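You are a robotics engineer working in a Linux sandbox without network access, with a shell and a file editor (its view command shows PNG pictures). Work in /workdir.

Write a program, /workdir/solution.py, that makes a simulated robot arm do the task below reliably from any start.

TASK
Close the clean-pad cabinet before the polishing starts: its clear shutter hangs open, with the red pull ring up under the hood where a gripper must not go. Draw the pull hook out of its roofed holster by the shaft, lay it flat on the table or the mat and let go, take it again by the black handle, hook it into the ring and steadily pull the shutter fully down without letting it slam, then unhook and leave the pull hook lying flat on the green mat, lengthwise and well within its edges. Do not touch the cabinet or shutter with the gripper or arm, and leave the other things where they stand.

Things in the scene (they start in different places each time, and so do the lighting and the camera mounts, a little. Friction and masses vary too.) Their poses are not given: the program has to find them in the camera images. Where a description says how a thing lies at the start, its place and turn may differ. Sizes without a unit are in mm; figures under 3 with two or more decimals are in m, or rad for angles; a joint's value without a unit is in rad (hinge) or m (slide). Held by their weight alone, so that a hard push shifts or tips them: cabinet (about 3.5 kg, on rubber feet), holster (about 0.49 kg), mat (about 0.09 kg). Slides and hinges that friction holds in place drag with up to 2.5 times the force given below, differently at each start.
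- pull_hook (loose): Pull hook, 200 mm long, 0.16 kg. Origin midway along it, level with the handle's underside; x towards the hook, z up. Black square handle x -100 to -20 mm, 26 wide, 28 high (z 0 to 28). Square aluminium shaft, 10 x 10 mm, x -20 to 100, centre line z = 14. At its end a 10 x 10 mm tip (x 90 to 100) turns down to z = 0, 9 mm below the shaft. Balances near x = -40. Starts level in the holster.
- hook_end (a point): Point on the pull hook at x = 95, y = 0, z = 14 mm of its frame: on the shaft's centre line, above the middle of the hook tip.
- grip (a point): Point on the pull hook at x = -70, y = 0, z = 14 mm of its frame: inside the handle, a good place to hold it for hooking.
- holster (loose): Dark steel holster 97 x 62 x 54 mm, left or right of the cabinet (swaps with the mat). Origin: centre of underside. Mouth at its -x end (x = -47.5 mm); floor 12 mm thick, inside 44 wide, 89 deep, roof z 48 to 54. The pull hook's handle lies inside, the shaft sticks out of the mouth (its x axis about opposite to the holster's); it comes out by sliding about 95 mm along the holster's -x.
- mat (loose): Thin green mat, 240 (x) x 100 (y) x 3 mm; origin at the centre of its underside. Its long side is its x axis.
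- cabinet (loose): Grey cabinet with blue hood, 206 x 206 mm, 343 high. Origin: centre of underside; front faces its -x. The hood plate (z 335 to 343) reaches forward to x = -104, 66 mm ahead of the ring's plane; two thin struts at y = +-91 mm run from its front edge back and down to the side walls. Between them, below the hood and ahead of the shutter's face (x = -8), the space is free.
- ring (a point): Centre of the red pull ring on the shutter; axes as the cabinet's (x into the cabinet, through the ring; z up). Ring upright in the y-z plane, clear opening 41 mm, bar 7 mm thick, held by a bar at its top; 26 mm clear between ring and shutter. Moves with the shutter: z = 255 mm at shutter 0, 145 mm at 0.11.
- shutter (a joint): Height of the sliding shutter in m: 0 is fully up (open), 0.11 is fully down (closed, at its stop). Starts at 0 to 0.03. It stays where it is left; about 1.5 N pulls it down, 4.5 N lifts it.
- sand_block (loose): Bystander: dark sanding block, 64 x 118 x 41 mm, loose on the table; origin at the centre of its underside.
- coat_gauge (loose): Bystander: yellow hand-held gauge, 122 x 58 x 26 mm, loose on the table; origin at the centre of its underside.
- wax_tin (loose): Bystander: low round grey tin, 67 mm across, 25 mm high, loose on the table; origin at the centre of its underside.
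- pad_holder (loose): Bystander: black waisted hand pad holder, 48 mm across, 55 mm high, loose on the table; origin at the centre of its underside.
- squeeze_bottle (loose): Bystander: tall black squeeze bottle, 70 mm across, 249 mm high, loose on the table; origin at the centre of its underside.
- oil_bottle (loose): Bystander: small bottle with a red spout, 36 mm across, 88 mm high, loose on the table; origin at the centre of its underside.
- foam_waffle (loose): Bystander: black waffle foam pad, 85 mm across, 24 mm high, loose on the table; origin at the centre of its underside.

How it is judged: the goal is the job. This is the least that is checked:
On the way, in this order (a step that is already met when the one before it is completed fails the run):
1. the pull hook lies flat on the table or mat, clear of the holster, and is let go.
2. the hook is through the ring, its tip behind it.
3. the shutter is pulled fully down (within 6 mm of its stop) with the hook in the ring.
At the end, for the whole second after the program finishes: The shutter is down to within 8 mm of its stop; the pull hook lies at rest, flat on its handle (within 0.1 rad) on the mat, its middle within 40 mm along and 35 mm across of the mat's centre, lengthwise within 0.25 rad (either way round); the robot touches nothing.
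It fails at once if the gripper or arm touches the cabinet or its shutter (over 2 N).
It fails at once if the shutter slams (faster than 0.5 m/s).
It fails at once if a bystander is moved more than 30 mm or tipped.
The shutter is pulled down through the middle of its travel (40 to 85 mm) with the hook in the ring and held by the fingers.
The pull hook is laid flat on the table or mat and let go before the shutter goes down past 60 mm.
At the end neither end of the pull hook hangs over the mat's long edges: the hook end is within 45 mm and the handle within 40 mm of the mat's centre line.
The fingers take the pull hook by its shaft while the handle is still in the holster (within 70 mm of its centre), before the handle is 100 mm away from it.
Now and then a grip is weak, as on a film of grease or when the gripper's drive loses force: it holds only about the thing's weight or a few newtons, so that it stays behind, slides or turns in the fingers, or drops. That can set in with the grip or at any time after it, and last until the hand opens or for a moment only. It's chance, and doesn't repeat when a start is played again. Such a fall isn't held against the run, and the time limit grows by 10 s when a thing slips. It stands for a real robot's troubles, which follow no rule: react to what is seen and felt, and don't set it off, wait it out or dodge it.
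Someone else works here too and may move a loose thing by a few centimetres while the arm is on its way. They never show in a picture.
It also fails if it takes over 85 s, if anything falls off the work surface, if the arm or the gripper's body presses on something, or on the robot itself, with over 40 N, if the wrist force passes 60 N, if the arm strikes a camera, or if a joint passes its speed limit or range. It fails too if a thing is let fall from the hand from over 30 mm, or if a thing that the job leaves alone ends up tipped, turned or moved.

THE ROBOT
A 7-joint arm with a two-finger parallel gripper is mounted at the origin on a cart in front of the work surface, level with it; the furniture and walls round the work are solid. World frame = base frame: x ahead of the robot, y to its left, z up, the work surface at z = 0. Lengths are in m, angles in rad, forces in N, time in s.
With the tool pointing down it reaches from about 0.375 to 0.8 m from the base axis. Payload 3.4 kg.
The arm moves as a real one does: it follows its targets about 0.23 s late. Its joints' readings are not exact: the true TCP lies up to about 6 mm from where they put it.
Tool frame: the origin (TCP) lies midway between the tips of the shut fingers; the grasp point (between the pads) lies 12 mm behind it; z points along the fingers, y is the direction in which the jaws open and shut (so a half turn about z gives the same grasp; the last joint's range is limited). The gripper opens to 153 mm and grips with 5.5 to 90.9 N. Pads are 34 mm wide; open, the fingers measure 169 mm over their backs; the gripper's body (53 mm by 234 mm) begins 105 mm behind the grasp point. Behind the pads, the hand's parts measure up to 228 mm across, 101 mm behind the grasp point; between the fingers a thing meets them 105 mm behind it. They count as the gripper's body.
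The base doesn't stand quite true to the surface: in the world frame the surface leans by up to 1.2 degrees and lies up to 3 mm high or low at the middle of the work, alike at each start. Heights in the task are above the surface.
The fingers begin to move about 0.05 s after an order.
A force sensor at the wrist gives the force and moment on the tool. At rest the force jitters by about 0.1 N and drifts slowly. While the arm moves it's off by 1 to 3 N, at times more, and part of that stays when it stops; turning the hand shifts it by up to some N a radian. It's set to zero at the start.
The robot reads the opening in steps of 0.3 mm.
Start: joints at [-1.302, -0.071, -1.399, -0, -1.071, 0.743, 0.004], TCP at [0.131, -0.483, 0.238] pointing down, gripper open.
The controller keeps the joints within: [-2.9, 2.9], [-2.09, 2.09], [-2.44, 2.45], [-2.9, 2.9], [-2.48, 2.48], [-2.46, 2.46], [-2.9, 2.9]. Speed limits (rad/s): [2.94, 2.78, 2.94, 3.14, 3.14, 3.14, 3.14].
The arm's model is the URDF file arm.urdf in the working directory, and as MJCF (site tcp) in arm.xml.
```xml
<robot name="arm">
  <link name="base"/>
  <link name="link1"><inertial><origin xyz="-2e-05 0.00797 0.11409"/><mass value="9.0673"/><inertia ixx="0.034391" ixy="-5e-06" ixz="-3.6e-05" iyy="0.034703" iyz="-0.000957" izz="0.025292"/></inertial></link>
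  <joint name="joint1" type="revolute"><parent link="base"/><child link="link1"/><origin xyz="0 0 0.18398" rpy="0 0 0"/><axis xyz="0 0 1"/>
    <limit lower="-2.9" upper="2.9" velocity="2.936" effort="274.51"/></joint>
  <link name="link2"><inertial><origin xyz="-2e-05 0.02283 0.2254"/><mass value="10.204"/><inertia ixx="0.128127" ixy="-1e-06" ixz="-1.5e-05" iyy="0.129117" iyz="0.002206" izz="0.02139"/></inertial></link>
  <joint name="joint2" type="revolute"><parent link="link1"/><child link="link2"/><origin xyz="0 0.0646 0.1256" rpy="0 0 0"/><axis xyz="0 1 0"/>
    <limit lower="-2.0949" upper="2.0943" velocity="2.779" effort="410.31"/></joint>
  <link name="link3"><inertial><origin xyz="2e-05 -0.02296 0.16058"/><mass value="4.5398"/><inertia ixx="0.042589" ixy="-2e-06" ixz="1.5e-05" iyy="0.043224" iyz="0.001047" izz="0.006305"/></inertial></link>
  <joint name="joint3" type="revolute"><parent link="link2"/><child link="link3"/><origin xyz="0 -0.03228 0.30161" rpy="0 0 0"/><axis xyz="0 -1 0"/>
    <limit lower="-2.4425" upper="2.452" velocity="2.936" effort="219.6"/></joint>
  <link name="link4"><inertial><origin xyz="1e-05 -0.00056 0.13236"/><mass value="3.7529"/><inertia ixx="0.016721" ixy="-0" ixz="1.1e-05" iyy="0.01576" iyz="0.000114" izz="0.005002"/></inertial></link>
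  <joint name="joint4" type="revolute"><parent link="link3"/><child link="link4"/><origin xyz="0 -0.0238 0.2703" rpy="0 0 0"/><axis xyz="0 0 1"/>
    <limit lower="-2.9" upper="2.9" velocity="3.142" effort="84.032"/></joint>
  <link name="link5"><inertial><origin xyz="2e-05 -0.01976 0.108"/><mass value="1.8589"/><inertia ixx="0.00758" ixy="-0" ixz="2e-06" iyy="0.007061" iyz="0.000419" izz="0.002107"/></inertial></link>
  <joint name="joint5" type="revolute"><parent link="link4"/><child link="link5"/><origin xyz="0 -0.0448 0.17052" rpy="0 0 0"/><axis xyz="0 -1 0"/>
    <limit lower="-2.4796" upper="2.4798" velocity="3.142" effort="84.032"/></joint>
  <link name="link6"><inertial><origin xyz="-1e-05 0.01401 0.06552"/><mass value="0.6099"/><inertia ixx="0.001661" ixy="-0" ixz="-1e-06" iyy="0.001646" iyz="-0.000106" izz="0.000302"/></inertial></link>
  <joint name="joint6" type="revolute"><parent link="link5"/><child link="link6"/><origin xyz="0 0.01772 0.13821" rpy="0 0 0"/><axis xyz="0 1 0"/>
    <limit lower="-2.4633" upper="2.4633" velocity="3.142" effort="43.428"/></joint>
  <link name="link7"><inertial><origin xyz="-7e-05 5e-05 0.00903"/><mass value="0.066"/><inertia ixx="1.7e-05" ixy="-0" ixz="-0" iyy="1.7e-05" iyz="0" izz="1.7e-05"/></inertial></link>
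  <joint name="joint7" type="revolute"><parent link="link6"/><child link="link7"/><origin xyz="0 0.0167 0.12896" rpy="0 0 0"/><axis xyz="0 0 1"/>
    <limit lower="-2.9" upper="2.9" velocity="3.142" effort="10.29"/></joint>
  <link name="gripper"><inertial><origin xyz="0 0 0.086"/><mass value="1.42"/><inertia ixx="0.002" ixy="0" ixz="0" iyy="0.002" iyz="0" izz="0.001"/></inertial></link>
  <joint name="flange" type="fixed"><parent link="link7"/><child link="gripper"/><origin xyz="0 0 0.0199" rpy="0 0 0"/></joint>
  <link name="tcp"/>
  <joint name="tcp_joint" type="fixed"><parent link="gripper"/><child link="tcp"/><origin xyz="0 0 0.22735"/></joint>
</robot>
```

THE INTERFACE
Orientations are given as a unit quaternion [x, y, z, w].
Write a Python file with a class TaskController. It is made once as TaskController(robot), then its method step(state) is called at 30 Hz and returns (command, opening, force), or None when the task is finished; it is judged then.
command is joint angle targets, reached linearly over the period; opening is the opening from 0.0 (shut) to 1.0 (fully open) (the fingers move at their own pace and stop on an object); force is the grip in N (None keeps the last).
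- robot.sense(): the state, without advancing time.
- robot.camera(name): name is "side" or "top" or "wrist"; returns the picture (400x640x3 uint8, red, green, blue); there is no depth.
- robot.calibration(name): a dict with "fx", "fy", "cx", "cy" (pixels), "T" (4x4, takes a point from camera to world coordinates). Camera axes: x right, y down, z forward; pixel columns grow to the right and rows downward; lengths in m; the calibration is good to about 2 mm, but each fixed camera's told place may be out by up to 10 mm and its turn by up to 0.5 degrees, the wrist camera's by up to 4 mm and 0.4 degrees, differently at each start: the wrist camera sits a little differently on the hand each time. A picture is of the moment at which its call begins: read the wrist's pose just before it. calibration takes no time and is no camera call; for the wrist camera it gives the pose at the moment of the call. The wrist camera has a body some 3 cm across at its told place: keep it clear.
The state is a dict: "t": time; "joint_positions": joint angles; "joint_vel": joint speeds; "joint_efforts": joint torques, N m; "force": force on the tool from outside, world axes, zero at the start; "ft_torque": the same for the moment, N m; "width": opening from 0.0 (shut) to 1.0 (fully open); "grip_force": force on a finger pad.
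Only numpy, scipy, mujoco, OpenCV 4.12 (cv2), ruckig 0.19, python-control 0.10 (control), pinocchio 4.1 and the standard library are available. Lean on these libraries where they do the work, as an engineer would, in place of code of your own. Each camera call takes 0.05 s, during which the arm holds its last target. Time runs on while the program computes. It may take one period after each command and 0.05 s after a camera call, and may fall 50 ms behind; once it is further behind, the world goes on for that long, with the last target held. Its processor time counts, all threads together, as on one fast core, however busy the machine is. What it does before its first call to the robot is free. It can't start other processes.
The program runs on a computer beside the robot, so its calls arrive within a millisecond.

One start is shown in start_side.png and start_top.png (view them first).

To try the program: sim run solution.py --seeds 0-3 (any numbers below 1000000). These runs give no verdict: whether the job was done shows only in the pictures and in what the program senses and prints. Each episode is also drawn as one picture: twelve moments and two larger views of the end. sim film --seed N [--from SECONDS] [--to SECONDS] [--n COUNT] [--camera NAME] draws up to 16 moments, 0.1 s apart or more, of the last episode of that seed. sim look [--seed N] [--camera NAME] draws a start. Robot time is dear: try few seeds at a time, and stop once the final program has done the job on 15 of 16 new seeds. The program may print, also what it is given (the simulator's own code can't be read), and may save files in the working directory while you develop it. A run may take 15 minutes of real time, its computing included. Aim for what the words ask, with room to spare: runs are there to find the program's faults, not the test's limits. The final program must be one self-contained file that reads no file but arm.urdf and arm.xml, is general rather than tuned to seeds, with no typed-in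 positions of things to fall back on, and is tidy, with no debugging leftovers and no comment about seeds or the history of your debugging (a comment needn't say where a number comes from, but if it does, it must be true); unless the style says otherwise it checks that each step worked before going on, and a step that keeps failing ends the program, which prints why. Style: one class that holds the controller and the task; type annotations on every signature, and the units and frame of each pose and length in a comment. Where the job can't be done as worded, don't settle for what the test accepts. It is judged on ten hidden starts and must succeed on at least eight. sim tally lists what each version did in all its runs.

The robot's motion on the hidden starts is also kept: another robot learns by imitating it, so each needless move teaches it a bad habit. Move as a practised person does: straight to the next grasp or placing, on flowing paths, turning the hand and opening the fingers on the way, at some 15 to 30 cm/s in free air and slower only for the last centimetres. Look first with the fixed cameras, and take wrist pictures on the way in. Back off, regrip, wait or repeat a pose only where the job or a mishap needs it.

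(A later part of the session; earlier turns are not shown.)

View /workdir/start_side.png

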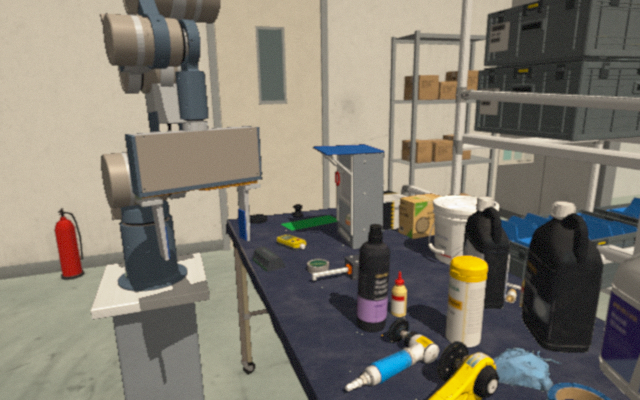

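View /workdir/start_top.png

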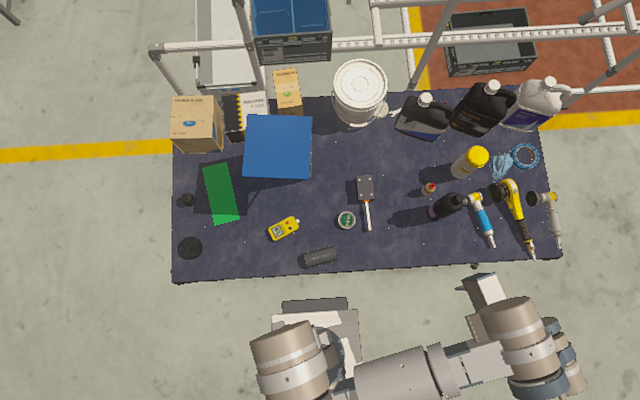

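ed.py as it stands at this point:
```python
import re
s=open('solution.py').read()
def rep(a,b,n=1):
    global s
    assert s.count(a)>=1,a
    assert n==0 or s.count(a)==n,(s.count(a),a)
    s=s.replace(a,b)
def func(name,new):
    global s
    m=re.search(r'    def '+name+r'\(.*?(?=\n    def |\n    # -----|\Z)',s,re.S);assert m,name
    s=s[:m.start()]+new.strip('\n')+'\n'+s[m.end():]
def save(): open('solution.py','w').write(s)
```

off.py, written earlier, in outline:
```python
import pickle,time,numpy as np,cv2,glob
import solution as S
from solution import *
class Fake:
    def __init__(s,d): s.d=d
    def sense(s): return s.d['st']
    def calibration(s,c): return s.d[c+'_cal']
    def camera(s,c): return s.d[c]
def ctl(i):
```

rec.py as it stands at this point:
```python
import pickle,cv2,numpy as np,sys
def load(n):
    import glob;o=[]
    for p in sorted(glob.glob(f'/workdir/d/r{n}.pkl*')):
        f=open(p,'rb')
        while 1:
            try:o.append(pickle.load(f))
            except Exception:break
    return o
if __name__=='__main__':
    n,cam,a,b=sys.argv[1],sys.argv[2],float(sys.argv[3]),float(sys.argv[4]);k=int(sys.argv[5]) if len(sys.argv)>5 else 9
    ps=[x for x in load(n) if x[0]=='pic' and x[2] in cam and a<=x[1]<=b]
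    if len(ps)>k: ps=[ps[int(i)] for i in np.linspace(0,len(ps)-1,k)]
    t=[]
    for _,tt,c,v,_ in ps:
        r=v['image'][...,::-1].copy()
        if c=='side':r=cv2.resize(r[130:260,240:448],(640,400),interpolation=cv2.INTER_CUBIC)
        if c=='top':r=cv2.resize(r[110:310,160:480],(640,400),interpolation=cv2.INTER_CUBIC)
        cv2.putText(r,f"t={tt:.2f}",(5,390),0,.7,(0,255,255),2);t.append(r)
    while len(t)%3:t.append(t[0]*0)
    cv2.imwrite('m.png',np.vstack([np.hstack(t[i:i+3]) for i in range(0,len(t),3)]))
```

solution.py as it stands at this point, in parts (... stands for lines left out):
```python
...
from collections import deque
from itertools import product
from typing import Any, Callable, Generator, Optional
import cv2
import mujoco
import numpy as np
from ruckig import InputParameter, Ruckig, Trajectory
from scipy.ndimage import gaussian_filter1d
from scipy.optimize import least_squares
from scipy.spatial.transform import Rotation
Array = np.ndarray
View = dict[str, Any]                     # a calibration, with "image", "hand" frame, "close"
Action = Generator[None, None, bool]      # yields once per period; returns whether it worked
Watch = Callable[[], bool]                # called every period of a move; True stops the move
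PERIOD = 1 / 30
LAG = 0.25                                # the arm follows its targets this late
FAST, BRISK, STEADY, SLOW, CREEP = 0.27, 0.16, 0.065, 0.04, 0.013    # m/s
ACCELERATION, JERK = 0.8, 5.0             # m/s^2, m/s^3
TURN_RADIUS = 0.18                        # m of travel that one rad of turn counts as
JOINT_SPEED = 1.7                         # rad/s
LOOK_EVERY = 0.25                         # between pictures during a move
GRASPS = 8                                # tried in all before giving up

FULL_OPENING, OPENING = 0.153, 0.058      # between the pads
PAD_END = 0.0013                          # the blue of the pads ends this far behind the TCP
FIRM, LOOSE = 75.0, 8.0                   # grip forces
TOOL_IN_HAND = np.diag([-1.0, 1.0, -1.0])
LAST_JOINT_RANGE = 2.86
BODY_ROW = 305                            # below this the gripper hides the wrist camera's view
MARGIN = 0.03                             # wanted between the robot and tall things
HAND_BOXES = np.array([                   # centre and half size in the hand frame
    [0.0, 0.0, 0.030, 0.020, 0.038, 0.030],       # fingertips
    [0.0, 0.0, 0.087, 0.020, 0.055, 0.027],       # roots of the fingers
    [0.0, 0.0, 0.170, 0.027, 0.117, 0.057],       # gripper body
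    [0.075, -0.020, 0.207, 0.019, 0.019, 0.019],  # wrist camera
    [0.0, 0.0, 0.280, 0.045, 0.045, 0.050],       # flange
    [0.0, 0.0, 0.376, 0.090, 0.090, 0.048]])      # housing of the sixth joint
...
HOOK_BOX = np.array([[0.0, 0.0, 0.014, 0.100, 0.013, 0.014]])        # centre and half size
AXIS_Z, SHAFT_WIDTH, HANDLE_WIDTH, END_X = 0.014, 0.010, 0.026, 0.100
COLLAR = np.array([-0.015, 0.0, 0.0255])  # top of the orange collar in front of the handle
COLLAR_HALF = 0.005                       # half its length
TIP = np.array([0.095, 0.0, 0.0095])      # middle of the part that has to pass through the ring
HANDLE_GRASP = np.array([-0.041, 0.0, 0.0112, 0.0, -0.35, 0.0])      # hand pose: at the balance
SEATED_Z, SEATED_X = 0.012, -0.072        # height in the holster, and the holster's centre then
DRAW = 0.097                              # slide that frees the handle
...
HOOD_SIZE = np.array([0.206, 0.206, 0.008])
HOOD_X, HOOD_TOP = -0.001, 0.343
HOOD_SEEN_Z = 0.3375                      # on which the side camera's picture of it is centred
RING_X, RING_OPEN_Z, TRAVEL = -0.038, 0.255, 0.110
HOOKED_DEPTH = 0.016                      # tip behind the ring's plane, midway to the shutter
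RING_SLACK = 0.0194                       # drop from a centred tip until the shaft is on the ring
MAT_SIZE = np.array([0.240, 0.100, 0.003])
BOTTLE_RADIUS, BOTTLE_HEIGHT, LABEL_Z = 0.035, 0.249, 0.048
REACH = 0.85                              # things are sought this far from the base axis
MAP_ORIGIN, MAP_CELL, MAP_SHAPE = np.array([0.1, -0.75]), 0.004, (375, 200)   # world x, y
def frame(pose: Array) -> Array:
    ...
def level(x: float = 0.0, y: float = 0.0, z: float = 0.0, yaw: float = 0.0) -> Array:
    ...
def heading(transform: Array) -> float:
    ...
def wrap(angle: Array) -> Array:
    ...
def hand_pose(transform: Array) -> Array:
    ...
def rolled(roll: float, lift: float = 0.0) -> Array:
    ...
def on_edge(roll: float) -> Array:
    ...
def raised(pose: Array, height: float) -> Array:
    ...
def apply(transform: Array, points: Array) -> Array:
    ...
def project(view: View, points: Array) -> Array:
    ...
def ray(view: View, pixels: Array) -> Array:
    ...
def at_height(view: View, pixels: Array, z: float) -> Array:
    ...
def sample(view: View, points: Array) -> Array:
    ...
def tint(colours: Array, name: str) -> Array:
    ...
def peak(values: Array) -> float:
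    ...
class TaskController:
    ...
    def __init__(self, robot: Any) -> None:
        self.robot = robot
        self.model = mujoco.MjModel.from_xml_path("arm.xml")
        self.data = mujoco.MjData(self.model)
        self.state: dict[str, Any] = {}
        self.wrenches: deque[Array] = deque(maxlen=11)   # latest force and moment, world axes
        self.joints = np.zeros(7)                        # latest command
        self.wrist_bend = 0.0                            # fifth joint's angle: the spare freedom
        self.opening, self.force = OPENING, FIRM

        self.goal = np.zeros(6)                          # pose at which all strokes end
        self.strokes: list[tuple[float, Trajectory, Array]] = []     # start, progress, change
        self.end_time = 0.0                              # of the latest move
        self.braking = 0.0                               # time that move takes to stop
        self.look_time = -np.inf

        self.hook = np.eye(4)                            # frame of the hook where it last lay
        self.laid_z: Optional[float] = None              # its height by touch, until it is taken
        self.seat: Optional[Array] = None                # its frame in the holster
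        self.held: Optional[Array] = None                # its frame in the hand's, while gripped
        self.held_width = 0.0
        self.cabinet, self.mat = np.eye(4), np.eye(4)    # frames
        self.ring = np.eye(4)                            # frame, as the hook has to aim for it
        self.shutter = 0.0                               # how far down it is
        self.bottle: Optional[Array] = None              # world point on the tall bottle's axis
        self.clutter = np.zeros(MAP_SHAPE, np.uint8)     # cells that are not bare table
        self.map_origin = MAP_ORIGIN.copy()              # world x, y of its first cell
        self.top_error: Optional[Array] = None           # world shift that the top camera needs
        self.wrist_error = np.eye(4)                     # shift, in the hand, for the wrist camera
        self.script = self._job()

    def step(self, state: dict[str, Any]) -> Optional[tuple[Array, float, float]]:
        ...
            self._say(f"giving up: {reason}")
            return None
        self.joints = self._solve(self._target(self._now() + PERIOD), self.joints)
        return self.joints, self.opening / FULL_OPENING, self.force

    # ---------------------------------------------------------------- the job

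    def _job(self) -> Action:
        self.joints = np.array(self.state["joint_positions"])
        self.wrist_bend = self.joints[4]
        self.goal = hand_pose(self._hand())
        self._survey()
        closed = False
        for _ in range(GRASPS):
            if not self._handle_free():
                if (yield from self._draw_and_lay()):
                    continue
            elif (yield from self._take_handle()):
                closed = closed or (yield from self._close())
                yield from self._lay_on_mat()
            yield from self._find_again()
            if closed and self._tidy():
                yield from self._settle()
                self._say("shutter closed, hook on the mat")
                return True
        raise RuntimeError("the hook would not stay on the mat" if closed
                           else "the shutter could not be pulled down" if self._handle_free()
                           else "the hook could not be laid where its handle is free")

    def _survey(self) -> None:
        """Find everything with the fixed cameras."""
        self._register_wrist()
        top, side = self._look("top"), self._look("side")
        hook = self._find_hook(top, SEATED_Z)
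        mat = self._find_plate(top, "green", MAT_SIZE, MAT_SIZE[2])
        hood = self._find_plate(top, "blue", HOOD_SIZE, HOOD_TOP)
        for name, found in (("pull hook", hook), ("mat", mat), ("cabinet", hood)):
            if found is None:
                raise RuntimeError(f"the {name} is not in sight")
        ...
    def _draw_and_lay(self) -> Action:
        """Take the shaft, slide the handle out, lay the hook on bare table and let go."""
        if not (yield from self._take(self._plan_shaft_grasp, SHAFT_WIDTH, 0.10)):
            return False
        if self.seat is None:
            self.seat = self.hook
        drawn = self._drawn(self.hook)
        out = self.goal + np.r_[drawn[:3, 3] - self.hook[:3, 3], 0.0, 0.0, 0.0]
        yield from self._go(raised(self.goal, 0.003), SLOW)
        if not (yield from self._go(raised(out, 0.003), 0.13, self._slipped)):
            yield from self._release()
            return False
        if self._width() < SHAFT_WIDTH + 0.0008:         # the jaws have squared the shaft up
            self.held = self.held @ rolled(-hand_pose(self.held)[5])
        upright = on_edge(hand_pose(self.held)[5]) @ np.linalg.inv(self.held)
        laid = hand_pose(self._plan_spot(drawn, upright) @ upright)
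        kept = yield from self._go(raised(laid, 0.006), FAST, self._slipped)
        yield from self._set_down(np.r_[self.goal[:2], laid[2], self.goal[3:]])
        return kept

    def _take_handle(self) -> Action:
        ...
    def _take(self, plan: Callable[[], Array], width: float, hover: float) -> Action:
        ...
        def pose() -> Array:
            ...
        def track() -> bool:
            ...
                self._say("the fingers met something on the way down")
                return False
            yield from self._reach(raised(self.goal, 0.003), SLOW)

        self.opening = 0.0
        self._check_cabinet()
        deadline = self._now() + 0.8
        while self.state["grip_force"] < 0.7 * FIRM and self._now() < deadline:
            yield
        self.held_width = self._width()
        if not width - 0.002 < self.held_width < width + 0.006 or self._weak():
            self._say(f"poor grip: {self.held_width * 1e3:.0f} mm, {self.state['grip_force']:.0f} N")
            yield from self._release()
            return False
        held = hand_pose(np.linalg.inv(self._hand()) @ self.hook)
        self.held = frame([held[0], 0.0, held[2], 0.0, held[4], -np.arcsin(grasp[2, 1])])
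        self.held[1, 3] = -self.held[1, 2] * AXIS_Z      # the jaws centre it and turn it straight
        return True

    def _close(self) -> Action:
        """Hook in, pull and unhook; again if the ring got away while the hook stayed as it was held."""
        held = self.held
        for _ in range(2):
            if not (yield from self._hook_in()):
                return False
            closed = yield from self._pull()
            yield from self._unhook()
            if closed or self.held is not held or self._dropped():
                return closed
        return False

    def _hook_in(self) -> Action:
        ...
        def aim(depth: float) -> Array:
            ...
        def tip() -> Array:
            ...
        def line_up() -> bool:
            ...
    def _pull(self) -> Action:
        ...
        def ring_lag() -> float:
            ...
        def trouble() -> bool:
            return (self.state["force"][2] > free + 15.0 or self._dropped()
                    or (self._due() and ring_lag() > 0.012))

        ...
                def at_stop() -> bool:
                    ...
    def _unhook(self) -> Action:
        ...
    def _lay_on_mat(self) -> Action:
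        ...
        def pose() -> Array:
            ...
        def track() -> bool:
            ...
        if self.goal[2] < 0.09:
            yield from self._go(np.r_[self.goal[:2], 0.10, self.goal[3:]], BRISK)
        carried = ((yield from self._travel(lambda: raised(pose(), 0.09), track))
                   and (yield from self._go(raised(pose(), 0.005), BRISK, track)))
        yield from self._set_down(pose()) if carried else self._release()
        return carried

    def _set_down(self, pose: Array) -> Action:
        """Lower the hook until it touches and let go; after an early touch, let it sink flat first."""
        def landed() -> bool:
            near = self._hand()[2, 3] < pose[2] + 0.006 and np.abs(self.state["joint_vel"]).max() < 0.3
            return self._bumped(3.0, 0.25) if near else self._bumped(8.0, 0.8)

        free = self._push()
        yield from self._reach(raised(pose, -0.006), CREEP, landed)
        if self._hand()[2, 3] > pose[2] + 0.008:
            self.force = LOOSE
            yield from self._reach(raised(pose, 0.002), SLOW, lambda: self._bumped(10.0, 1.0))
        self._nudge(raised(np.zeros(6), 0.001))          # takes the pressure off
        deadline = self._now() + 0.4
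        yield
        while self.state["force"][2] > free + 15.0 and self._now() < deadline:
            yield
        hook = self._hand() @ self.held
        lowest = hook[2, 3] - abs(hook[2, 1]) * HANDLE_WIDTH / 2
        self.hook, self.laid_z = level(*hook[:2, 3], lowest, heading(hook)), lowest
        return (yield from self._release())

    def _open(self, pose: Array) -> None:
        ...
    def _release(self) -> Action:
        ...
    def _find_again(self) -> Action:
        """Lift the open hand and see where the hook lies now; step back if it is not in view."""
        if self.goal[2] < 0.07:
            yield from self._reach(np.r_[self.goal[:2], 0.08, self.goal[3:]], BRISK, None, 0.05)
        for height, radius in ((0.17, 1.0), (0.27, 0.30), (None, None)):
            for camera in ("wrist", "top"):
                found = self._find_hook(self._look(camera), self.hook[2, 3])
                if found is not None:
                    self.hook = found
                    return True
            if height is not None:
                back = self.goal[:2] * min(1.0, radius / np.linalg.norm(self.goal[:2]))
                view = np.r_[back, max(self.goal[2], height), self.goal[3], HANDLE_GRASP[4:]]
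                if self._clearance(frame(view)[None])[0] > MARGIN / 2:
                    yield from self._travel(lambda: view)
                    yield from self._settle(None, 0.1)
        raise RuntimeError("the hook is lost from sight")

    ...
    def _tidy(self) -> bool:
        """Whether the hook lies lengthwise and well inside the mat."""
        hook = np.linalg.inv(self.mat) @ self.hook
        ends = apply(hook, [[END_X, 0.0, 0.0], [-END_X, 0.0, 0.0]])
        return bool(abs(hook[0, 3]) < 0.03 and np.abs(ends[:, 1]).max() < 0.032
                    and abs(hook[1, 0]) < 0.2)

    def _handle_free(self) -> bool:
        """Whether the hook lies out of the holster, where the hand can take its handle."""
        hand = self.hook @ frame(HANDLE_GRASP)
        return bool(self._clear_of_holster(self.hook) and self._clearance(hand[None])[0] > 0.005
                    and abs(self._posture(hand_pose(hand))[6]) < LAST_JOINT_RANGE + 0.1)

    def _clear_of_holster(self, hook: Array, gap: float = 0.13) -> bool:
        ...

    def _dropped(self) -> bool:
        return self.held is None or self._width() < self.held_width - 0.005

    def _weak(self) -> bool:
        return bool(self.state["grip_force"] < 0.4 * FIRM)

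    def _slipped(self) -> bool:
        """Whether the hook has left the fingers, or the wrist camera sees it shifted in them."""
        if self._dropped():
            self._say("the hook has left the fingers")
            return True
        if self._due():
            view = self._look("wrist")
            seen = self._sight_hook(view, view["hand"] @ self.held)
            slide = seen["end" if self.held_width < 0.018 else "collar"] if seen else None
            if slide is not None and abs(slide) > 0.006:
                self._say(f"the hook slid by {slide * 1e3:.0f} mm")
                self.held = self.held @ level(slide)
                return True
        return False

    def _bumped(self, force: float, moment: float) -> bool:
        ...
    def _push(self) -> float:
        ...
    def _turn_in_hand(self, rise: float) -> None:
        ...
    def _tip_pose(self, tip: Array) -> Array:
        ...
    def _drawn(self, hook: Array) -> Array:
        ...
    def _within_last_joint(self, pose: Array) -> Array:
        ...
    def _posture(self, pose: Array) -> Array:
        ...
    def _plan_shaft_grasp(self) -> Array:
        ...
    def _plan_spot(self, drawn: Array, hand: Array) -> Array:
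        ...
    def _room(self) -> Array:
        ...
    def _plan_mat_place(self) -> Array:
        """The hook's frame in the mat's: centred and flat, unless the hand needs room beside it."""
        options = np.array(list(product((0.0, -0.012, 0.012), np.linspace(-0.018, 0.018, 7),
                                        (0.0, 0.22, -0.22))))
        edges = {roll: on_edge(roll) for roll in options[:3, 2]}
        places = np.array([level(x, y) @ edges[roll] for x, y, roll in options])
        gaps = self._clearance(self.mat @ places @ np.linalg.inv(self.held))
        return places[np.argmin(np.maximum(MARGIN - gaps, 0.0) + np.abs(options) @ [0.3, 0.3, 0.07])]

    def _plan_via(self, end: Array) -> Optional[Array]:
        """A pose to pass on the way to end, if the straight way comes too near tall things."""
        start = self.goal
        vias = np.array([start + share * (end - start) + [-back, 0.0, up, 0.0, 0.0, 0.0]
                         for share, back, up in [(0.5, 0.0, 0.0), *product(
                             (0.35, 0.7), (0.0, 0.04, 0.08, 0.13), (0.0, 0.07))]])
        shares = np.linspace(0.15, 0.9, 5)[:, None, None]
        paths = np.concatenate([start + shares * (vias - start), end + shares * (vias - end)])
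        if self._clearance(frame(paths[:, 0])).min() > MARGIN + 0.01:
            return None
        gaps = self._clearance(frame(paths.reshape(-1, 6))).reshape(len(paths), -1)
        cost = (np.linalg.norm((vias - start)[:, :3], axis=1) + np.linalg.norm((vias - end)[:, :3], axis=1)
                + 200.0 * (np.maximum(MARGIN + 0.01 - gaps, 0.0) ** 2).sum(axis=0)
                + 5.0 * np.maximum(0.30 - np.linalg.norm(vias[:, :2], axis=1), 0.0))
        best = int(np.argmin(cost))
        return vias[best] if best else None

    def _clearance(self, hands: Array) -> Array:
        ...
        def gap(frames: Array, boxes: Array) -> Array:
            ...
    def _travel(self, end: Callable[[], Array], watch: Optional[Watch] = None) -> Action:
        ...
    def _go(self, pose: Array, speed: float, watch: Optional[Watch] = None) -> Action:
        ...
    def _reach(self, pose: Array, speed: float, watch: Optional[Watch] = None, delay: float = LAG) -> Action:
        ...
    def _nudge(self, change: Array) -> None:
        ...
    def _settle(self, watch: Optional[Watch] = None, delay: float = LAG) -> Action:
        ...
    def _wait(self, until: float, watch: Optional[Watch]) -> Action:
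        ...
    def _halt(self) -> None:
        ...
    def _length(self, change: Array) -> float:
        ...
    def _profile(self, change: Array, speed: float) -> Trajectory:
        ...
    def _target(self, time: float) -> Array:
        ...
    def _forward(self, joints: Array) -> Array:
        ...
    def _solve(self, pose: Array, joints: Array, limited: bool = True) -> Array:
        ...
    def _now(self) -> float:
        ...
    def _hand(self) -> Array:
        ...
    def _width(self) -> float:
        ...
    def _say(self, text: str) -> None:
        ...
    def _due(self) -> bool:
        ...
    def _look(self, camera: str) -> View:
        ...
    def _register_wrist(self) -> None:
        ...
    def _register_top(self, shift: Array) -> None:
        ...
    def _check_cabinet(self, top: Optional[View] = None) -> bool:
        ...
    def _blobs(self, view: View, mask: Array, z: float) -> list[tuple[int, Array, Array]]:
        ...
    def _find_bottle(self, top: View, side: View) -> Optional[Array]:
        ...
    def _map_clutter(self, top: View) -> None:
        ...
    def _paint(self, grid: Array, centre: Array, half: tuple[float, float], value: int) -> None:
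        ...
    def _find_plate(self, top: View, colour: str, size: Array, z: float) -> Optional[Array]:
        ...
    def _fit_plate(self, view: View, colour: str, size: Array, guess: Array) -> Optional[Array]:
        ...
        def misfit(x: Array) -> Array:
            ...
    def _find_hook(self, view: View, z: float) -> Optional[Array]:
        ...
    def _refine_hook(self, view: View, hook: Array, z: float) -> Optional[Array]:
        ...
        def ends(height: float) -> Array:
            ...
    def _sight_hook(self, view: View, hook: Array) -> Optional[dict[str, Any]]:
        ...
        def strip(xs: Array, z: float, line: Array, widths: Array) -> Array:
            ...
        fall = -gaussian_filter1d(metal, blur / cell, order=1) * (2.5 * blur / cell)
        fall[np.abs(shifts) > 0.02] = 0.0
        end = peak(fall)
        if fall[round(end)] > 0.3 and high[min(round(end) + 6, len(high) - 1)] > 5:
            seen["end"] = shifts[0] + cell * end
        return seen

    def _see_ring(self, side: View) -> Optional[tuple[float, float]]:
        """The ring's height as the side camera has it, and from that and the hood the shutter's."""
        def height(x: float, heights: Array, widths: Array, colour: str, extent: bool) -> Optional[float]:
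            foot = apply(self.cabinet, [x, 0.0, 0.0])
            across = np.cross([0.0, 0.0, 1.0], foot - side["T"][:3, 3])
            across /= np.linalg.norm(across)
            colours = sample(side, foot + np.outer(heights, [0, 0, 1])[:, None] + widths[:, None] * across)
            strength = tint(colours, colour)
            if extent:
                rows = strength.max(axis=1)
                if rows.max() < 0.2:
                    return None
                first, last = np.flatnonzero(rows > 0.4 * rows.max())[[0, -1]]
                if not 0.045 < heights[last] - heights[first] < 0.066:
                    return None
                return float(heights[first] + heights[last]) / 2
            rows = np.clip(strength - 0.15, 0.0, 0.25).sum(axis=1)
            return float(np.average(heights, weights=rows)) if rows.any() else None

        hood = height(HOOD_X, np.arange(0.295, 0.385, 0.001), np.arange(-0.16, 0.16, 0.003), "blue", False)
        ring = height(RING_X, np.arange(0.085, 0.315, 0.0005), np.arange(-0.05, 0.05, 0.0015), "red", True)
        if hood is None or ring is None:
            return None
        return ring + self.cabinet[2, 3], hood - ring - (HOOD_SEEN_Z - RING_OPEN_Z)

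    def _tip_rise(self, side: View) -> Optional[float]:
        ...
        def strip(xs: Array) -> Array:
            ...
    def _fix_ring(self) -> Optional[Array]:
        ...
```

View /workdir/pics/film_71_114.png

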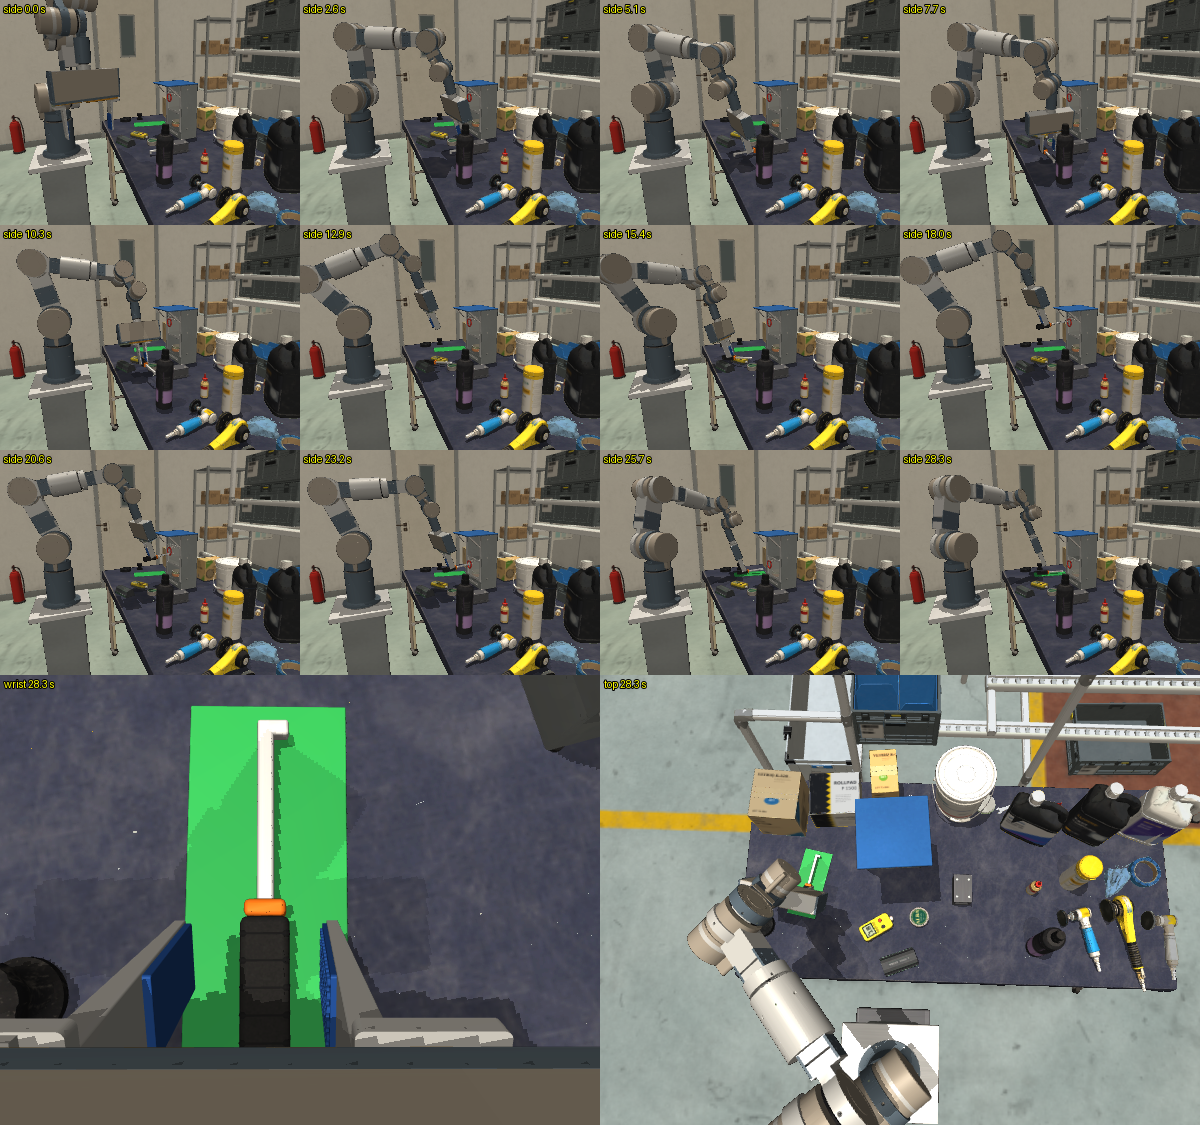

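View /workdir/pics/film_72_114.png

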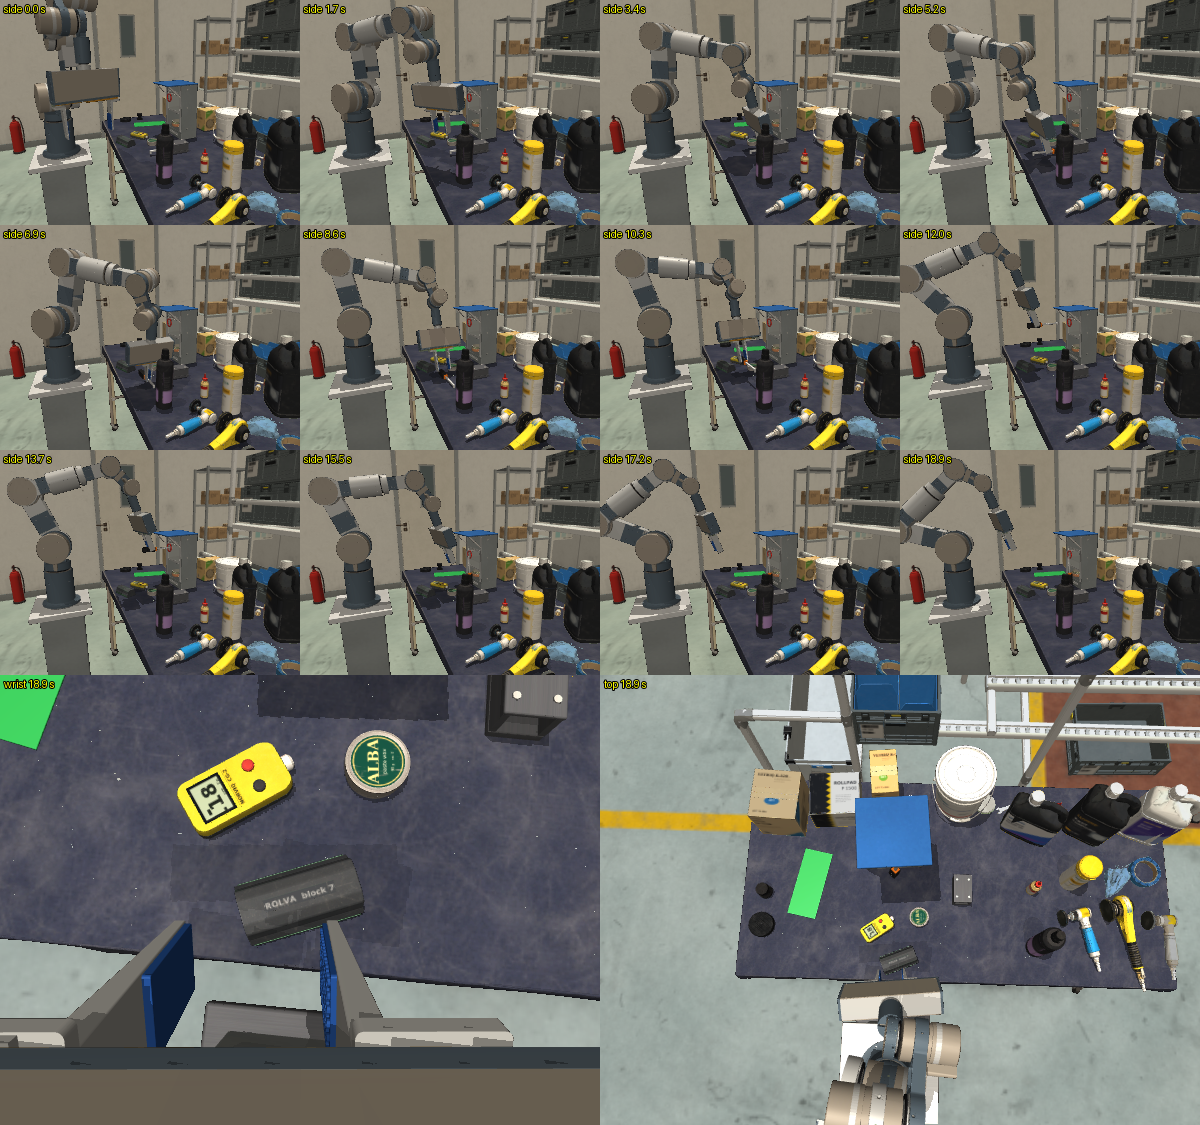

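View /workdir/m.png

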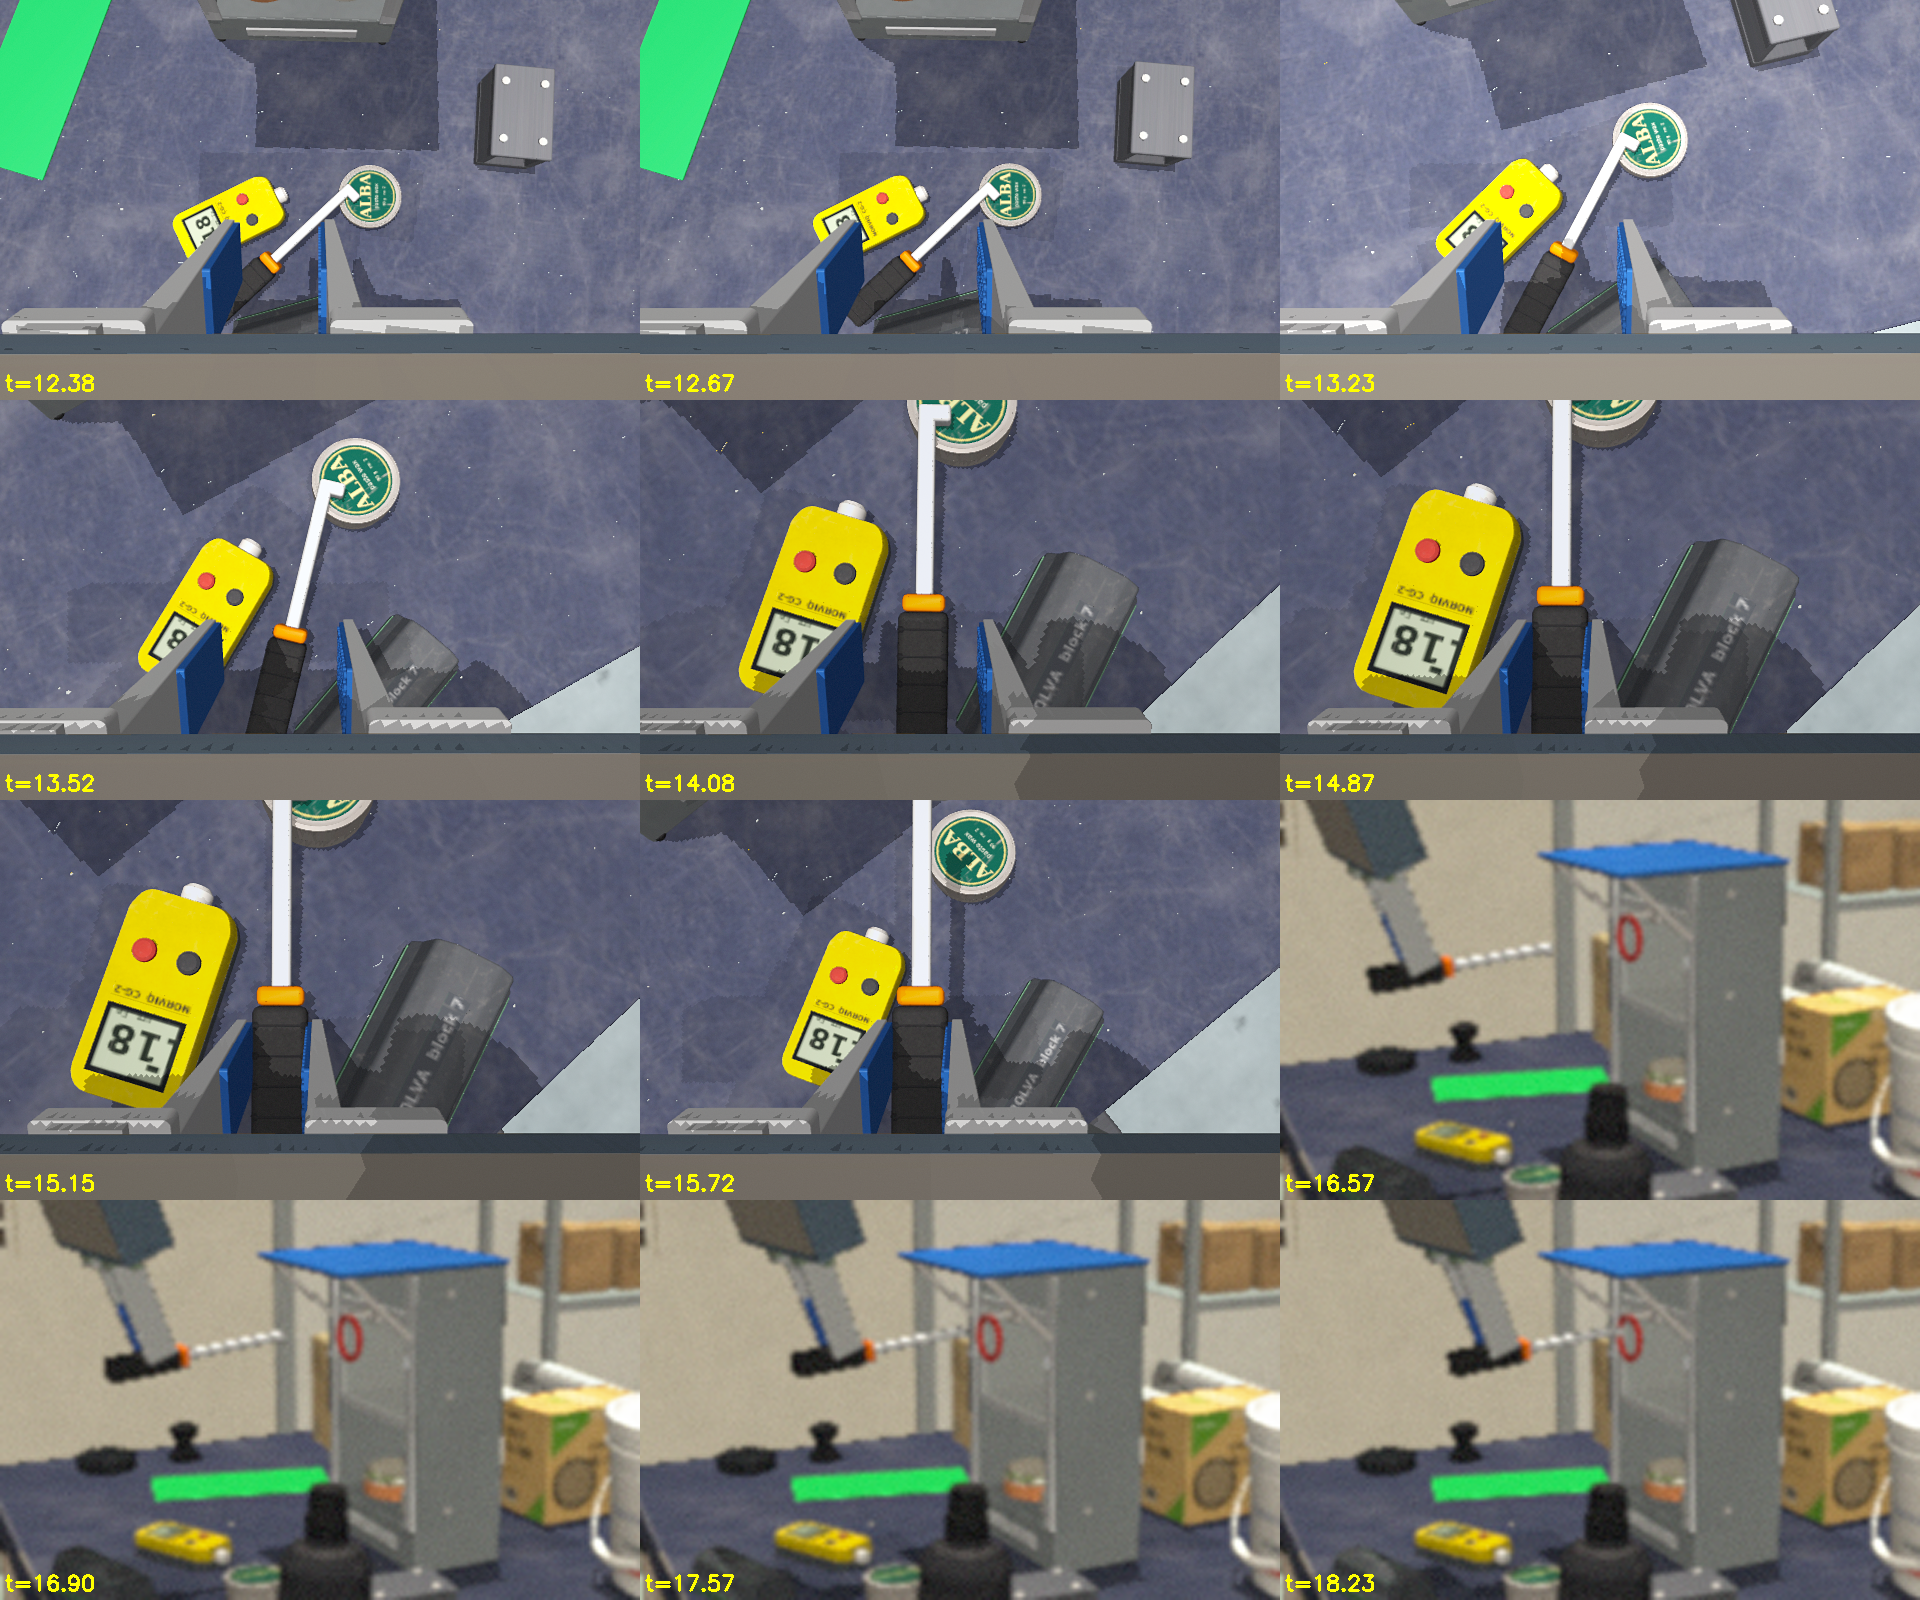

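```bash
cd /workdir; cat > e11.py <<'E'
from ed import *
rep("GRASPS = 8                                # tried in all before giving up","ROUNDS = 10                               # of taking or tipping the hook before giving up")
func('_job','''
    def _job(self) -> Action:
        self.joints = np.array(self.state["joint_positions"])
        self.wrist_bend = self.joints[4]
        self.goal = hand_pose(self._hand())
        self._survey()
        closed = False
        for _ in range(ROUNDS):
            if self._can_tip_over():
                yield from self._tip_over()
            elif not self._handle_free():
                if (yield from self._draw_and_lay()):
                    continue
            elif (yield from self._take_handle()):
                on_side = self.held_width > HANDLE_WIDTH + 0.0006
                if not (closed or on_side or self.roll_way):
                    closed = yield from self._close()
                yield from self._lay_on_mat()
            yield from self._find_again()
            if closed and self._tidy():
                yield from self._settle()
                self._say("shutter closed, hook on the mat")
                return True
        raise RuntimeError("the hook would not lie flat and central on the mat" if closed
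                           else "the shutter could not be pulled down" if self._handle_free()
                           else "the hook could not be laid where its handle is free")
''')
rep('''        self.seat: Optional''','''        self.roll_way = 0                                # +1, -1: it must roll to its +y, -y side
        self.seat: Optional''')
rep('''        if not (yield from self._go(raised(out, 0.003), 0.13, self._slipped)):
''','''        if not (yield from self._go(raised(out, 0.003), 0.13, self._slipped)) or self._slipped(True):
            self._halt()
''')
rep('''        kept = yield from self._go(raised(laid, 0.006), FAST, self._slipped)
        yield from self._set_down(np.r_[self.goal[:2], laid[2], self.goal[3:]])
        return kept
''','''        if (yield from self._go(raised(laid, 0.006), FAST, lambda: self._bumped(8.0, 1.0) or self._slipped())):
            return (yield from self._set_down(laid))
        yield from self._release()
        return False
''')
rep('''        while self.state["grip_force"] < 0.7 * FIRM and self._now() < deadline:
            yield
''','''        while self._weak() and self._now() < deadline:
            yield
        yield
''')
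rep("< 0.4 * FIRM)","< 0.2 * FIRM)")
rep("if closed or self.held is not held or self._dropped():","if closed or self.held is not held or self._dropped() or self._weak():")
rep('''free + 15.0 or self._dropped()
''','''free + 15.0 or self._dropped() or self._weak()
''')
rep("def _slipped(self) -> bool:","def _slipped(self, look_now: bool = False) -> bool:")
rep('''            return True
        if self._due():
            view = self._look("wrist")
            seen''','''            return True
        if look_now or self._due():
            view = self._look("wrist")
            seen''')
rep('''    def _set_down(''','''    def _tip_over(self) -> Action:
        """Roll the hook a quarter turn on the mat, pushing high on its handle with one pad."""
        self._say("the hook has rolled over")
        self.opening = PUSH_OPENING
        self.laid_z = None
        start, *arc = self._tipping_path()
        yield from self._travel(lambda: raised(start, 0.03))
        yield from self._go(start - (arc[0] - start), STEADY)
        for pose in arc:
            yield from self._go(pose, SLOW)
        return (yield from self._settle())

    def _set_down(''')
rep('''        yield from self._travel(lambda: raised(start, 0.03))
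        yield from self._go(start - (arc[0] - start), STEADY)
''','''        yield from self._travel(lambda: raised(start, 0.03))
        yield from self._go(start, STEADY)
''')
rep("FULL_OPENING, OPENING = 0.153, 0.058      # between the pads","FULL_OPENING, OPENING, PUSH_OPENING = 0.153, 0.058, 0.070            # between the pads")
rep('''    def _plan_via(''','''    def _tipping_path(self) -> Array:
        """Poses that take a fingertip to the handle's side and round its far lower edge."""
        lying = level(*self.hook[:2, 3], self.mat[2, 3], heading(self.hook))
        angles = np.radians([33.0, 48.0, 64.0, 80.0, 98.0])
        tips = [(-0.024, 0.018)] + [(0.016 - 0.034 * np.cos(a), 0.034 * np.sin(a)) for a in angles]
        return hand_pose(np.array([
            lying @ frame([HANDLE_GRASP[0], self.roll_way * (y + PUSH_OPENING / 2), z + 0.003, 0.0, -0.2, 0.0])
            for y, z in tips]))

    def _plan_via(''')
rep('''        places = np.array([level(x, y) @ edges[roll] for x, y, roll in options])
''','''        places = np.array([level(x, y - 0.014 * self.roll_way) @ edges[roll] for x, y, roll in options])
''')
rep('''                found = self._find_hook(self._look(camera), self.hook[2, 3])
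                if found is not None:
                    self.hook = found
''','''                view = self._look(camera)
                found = self._find_hook(view, self.hook[2, 3])
                if found is not None:
                    self.hook = found
                    self.roll_way = self._see_roll(view)
''')
rep('''                view = np.r_[back, max(self.goal[2], height), self.goal[3], HANDLE_GRASP[4:]]
                if self._clearance(frame(view)[None])[0] > MARGIN / 2:
                    yield from self._travel(lambda: view)
''','''                lookout = np.r_[back, max(self.goal[2], height), self.goal[3], HANDLE_GRASP[4:]]
                if self._clearance(frame(lookout)[None])[0] > MARGIN / 2:
                    yield from self._travel(lambda: lookout)
''')
rep('''raise RuntimeError("the hook is lost from sight")''','''raise RuntimeError("the hook is nowhere to be seen on the table; it may hang in the ring")''')
rep('''np.abs(ends[:, 1]).max() < 0.032
                    and abs(hook[1, 0]) < 0.2)''','''np.abs(ends[:, 1]).max() < 0.027
                    and abs(hook[1, 0]) < 0.2 and not self.roll_way)''')
rep('''"""Whether the hook lies lengthwise and well inside the mat."""''','''"""Whether the hook lies flat, lengthwise and well inside the mat."""''')
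rep('''    def _handle_free(''','''    def _can_tip_over(self) -> bool:
        """Whether the hook needs rolling, and there is room for that on the mat and for the hand."""
        if not self.roll_way:
            return False
        after = apply(np.linalg.inv(self.mat) @ self.hook, [HANDLE_GRASP[0], 0.027 * self.roll_way, 0.0])
        return bool(abs(after[1]) < 0.034 and self._clearance(frame(self._tipping_path())).min() > 0.005)

    def _handle_free(''')
rep('''    def _see_ring(''','''    def _see_roll(self, view: View) -> int:
        """The way the hook must roll to lie flat (0: none), as seen from right above the mat."""
        eye = apply(np.linalg.inv(self.hook), view["T"][:3, 3])
        mat = self._fit_plate(view, "green", MAT_SIZE, self.mat) if view["close"] else None
        if mat is None or abs(eye[1]) > 0.2 * eye[2]:
            return 0
        self.mat = mat
        hook = np.linalg.inv(mat) @ self.hook
        if np.any(np.abs(apply(hook, TIP)[:2]) > MAT_SIZE[:2] / 2):
            return 0
        for way in (1, -1):                              # on its side, the tip shows beside the shaft
            spot = [[[x, way * y, 0.018] for x in (0.093, 0.096)] for y in (0.010, 0.0115)]
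            colour = sample(view, apply(self.hook, spot)).mean(axis=(0, 1))
            if colour.min() > max(0.88 * colour.max(), 100.0):
                return way
        if hook[2, 3] > 0.006 and eye[0] < 0.0:          # tip up: from behind it looks longer, so nearer
            return -1 if hook[1, 3] * hook[0, 0] > 0 else 1
        return 0

    def _see_ring(''')
save()
E
python3 e11.py; cat > rl.py <<'E'
from off import *
from rec import load
import glob,re
c=ctl(0)
for f in sorted(glob.glob('d/r*.pkl')):
    n=re.findall(r'r(\d+)',f)[0];L=[x for x in load(n) if x[0]=='pic' and x[2]=='wrist']
    if not L: continue
    x=L[-1];v=dict(x[3]);v['image']=v['image'].astype('f4');v['close']=True;c.mat=x[4]['mat'];h=c._find_hook(v,x[4]['hook'][2,3])
    if h is None: print(n,None);continue
    c.hook=h;w=c._see_roll(v);print(n,w,P(np.linalg.inv(c.mat)@h))
E
python3 rl.py; for k in C G; do sim run i$k.py --seeds 114-114 > o$k.txt & sleep 1; done; wait; cat oC.txt oG.txt
```

```text
0 0 [-1.   0.1  1.4  0.2]
20719492 0 [ 1.4 -0.3  1.6 -0.2]
20719626 0 [ 1.5  0.6  1.4 -0.1]
20820509 0 [-11.4  17.8   2.1   0.3]
21029913 0 [ 0.6 -0.2  2.8 -0.4]
21029915 0 [ 1.7  1.6  1.8 -0.6]
21029920 0 [ 0.1 -0.3  1.3 -0.3]
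21108802 0 [ 0.9  0.8  2.3 -0.1]
21108932 0 [ 0.9 -1.4  2.8 -0.1]
21113394 0 [ 0.7  1.1  2.1 -0.2]
21114250 0 [1.4 0.2 2.7 0.3]
21331831 0 [ 0.4  1.   2.3 -0.2]
21332266 0 [ 0.9 -0.2  2.2  0.2]
21333264 0 [0.7 0.5 2.3 0.2]
21334331 0 [2.1 0.9 1.5 0. ]
21525454 -1 [ 0.7 -0.6  2.   0.6]
21526299 None
21527530 0 [0.5 0.6 2.4 0.1]
21528105 0 [1.2 0.7 1.9 0.1]
seed 114: stopped at 14.67 s: the force at the wrist passed 60 N (14.67 s)
  peaks (forces smoothed over 0.04 s; joint_speed as a share of its limit): {'wrist_N': 61.48, 'joint_speed': 0.55}
  printed:
    record 21768207
      INJECT gap at 11.6
    12.2 s: the hook is not held as it should be in front of the ring
      _hook_in 9.6-12.2 False hook [ 425.1 -223.8   -6.5  -86.9] sh 2.2 ring [650.7  -5.5 252.8   4.7] w 25.5
      _lay_on_mat 12.2-12.4 False hook [ 425.1 -223.8   -6.5  -86.9] sh 2.2 ring [650.7  -5.5 252.8   4.7] w 25.5
      _find_again 12.4-12.4 True hook [420.6  -7.9  -1.8 -76. ] sh 2.2 ring [650.7  -5.5 252.8   4.7] w 25.5
    14.6 s: the fingers met something on the way down
      _take_handle 12.4-14.6 False hook [422.4  -6.9  -1.5 -75.8] sh 2.2 ring [650.7  -5.5 252.8   4.7] w 25.5
seed 114 drawn, picture: /workdir/pics/film_75_114.png
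1 run
seed 114: ran (34.38 s)
  peaks (forces smoothed over 0.04 s; joint_speed as a share of its limit): {'wrist_N': 17.33, 'joint_speed': 0.55}
  printed:
    record 21768949
      _pull 13.8-16.4 True hook [ 425.1 -223.8   -6.5  -86.9] sh 109.7 ring [650.8  -7.1 138.9   4.7] w 25.5
      INJECT gap at 18.0
      _lay_on_mat 17.3-18.8 False hook [ 425.1 -223.8   -6.5  -86.9] sh 109.7 ring [650.8  -7.1 138.9   4.7] w 25.5
      _find_again 18.8-18.8 True hook [564.1 115.7  -6.6 -10.5] sh 109.7 ring [650.8  -7.1 138.9   4.7] w 25.5
      _find_again 23.8-24.6 True hook [620.3 295.1   6.8 -12.3] sh 109.7 ring [650.8  -7.1 138.9   4.7] w 27.6
    24.6 s: the hook has rolled over
      _find_again 27.1-27.8 True hook [628.2 326.6   6.6 -14.3] sh 109.7 ring [650.8  -7.1 138.9   4.7] w 27.6
      _find_again 32.1-32.9 True hook [623.9 300.8   7.5 -14.3] sh 109.7 ring [650.8  -7.1 138.9   4.7] w 25.5
    33.1 s: shutter closed, hook on the mat
seed 114 drawn, picture: /workdir/pics/film_76_114.png
1 run
```

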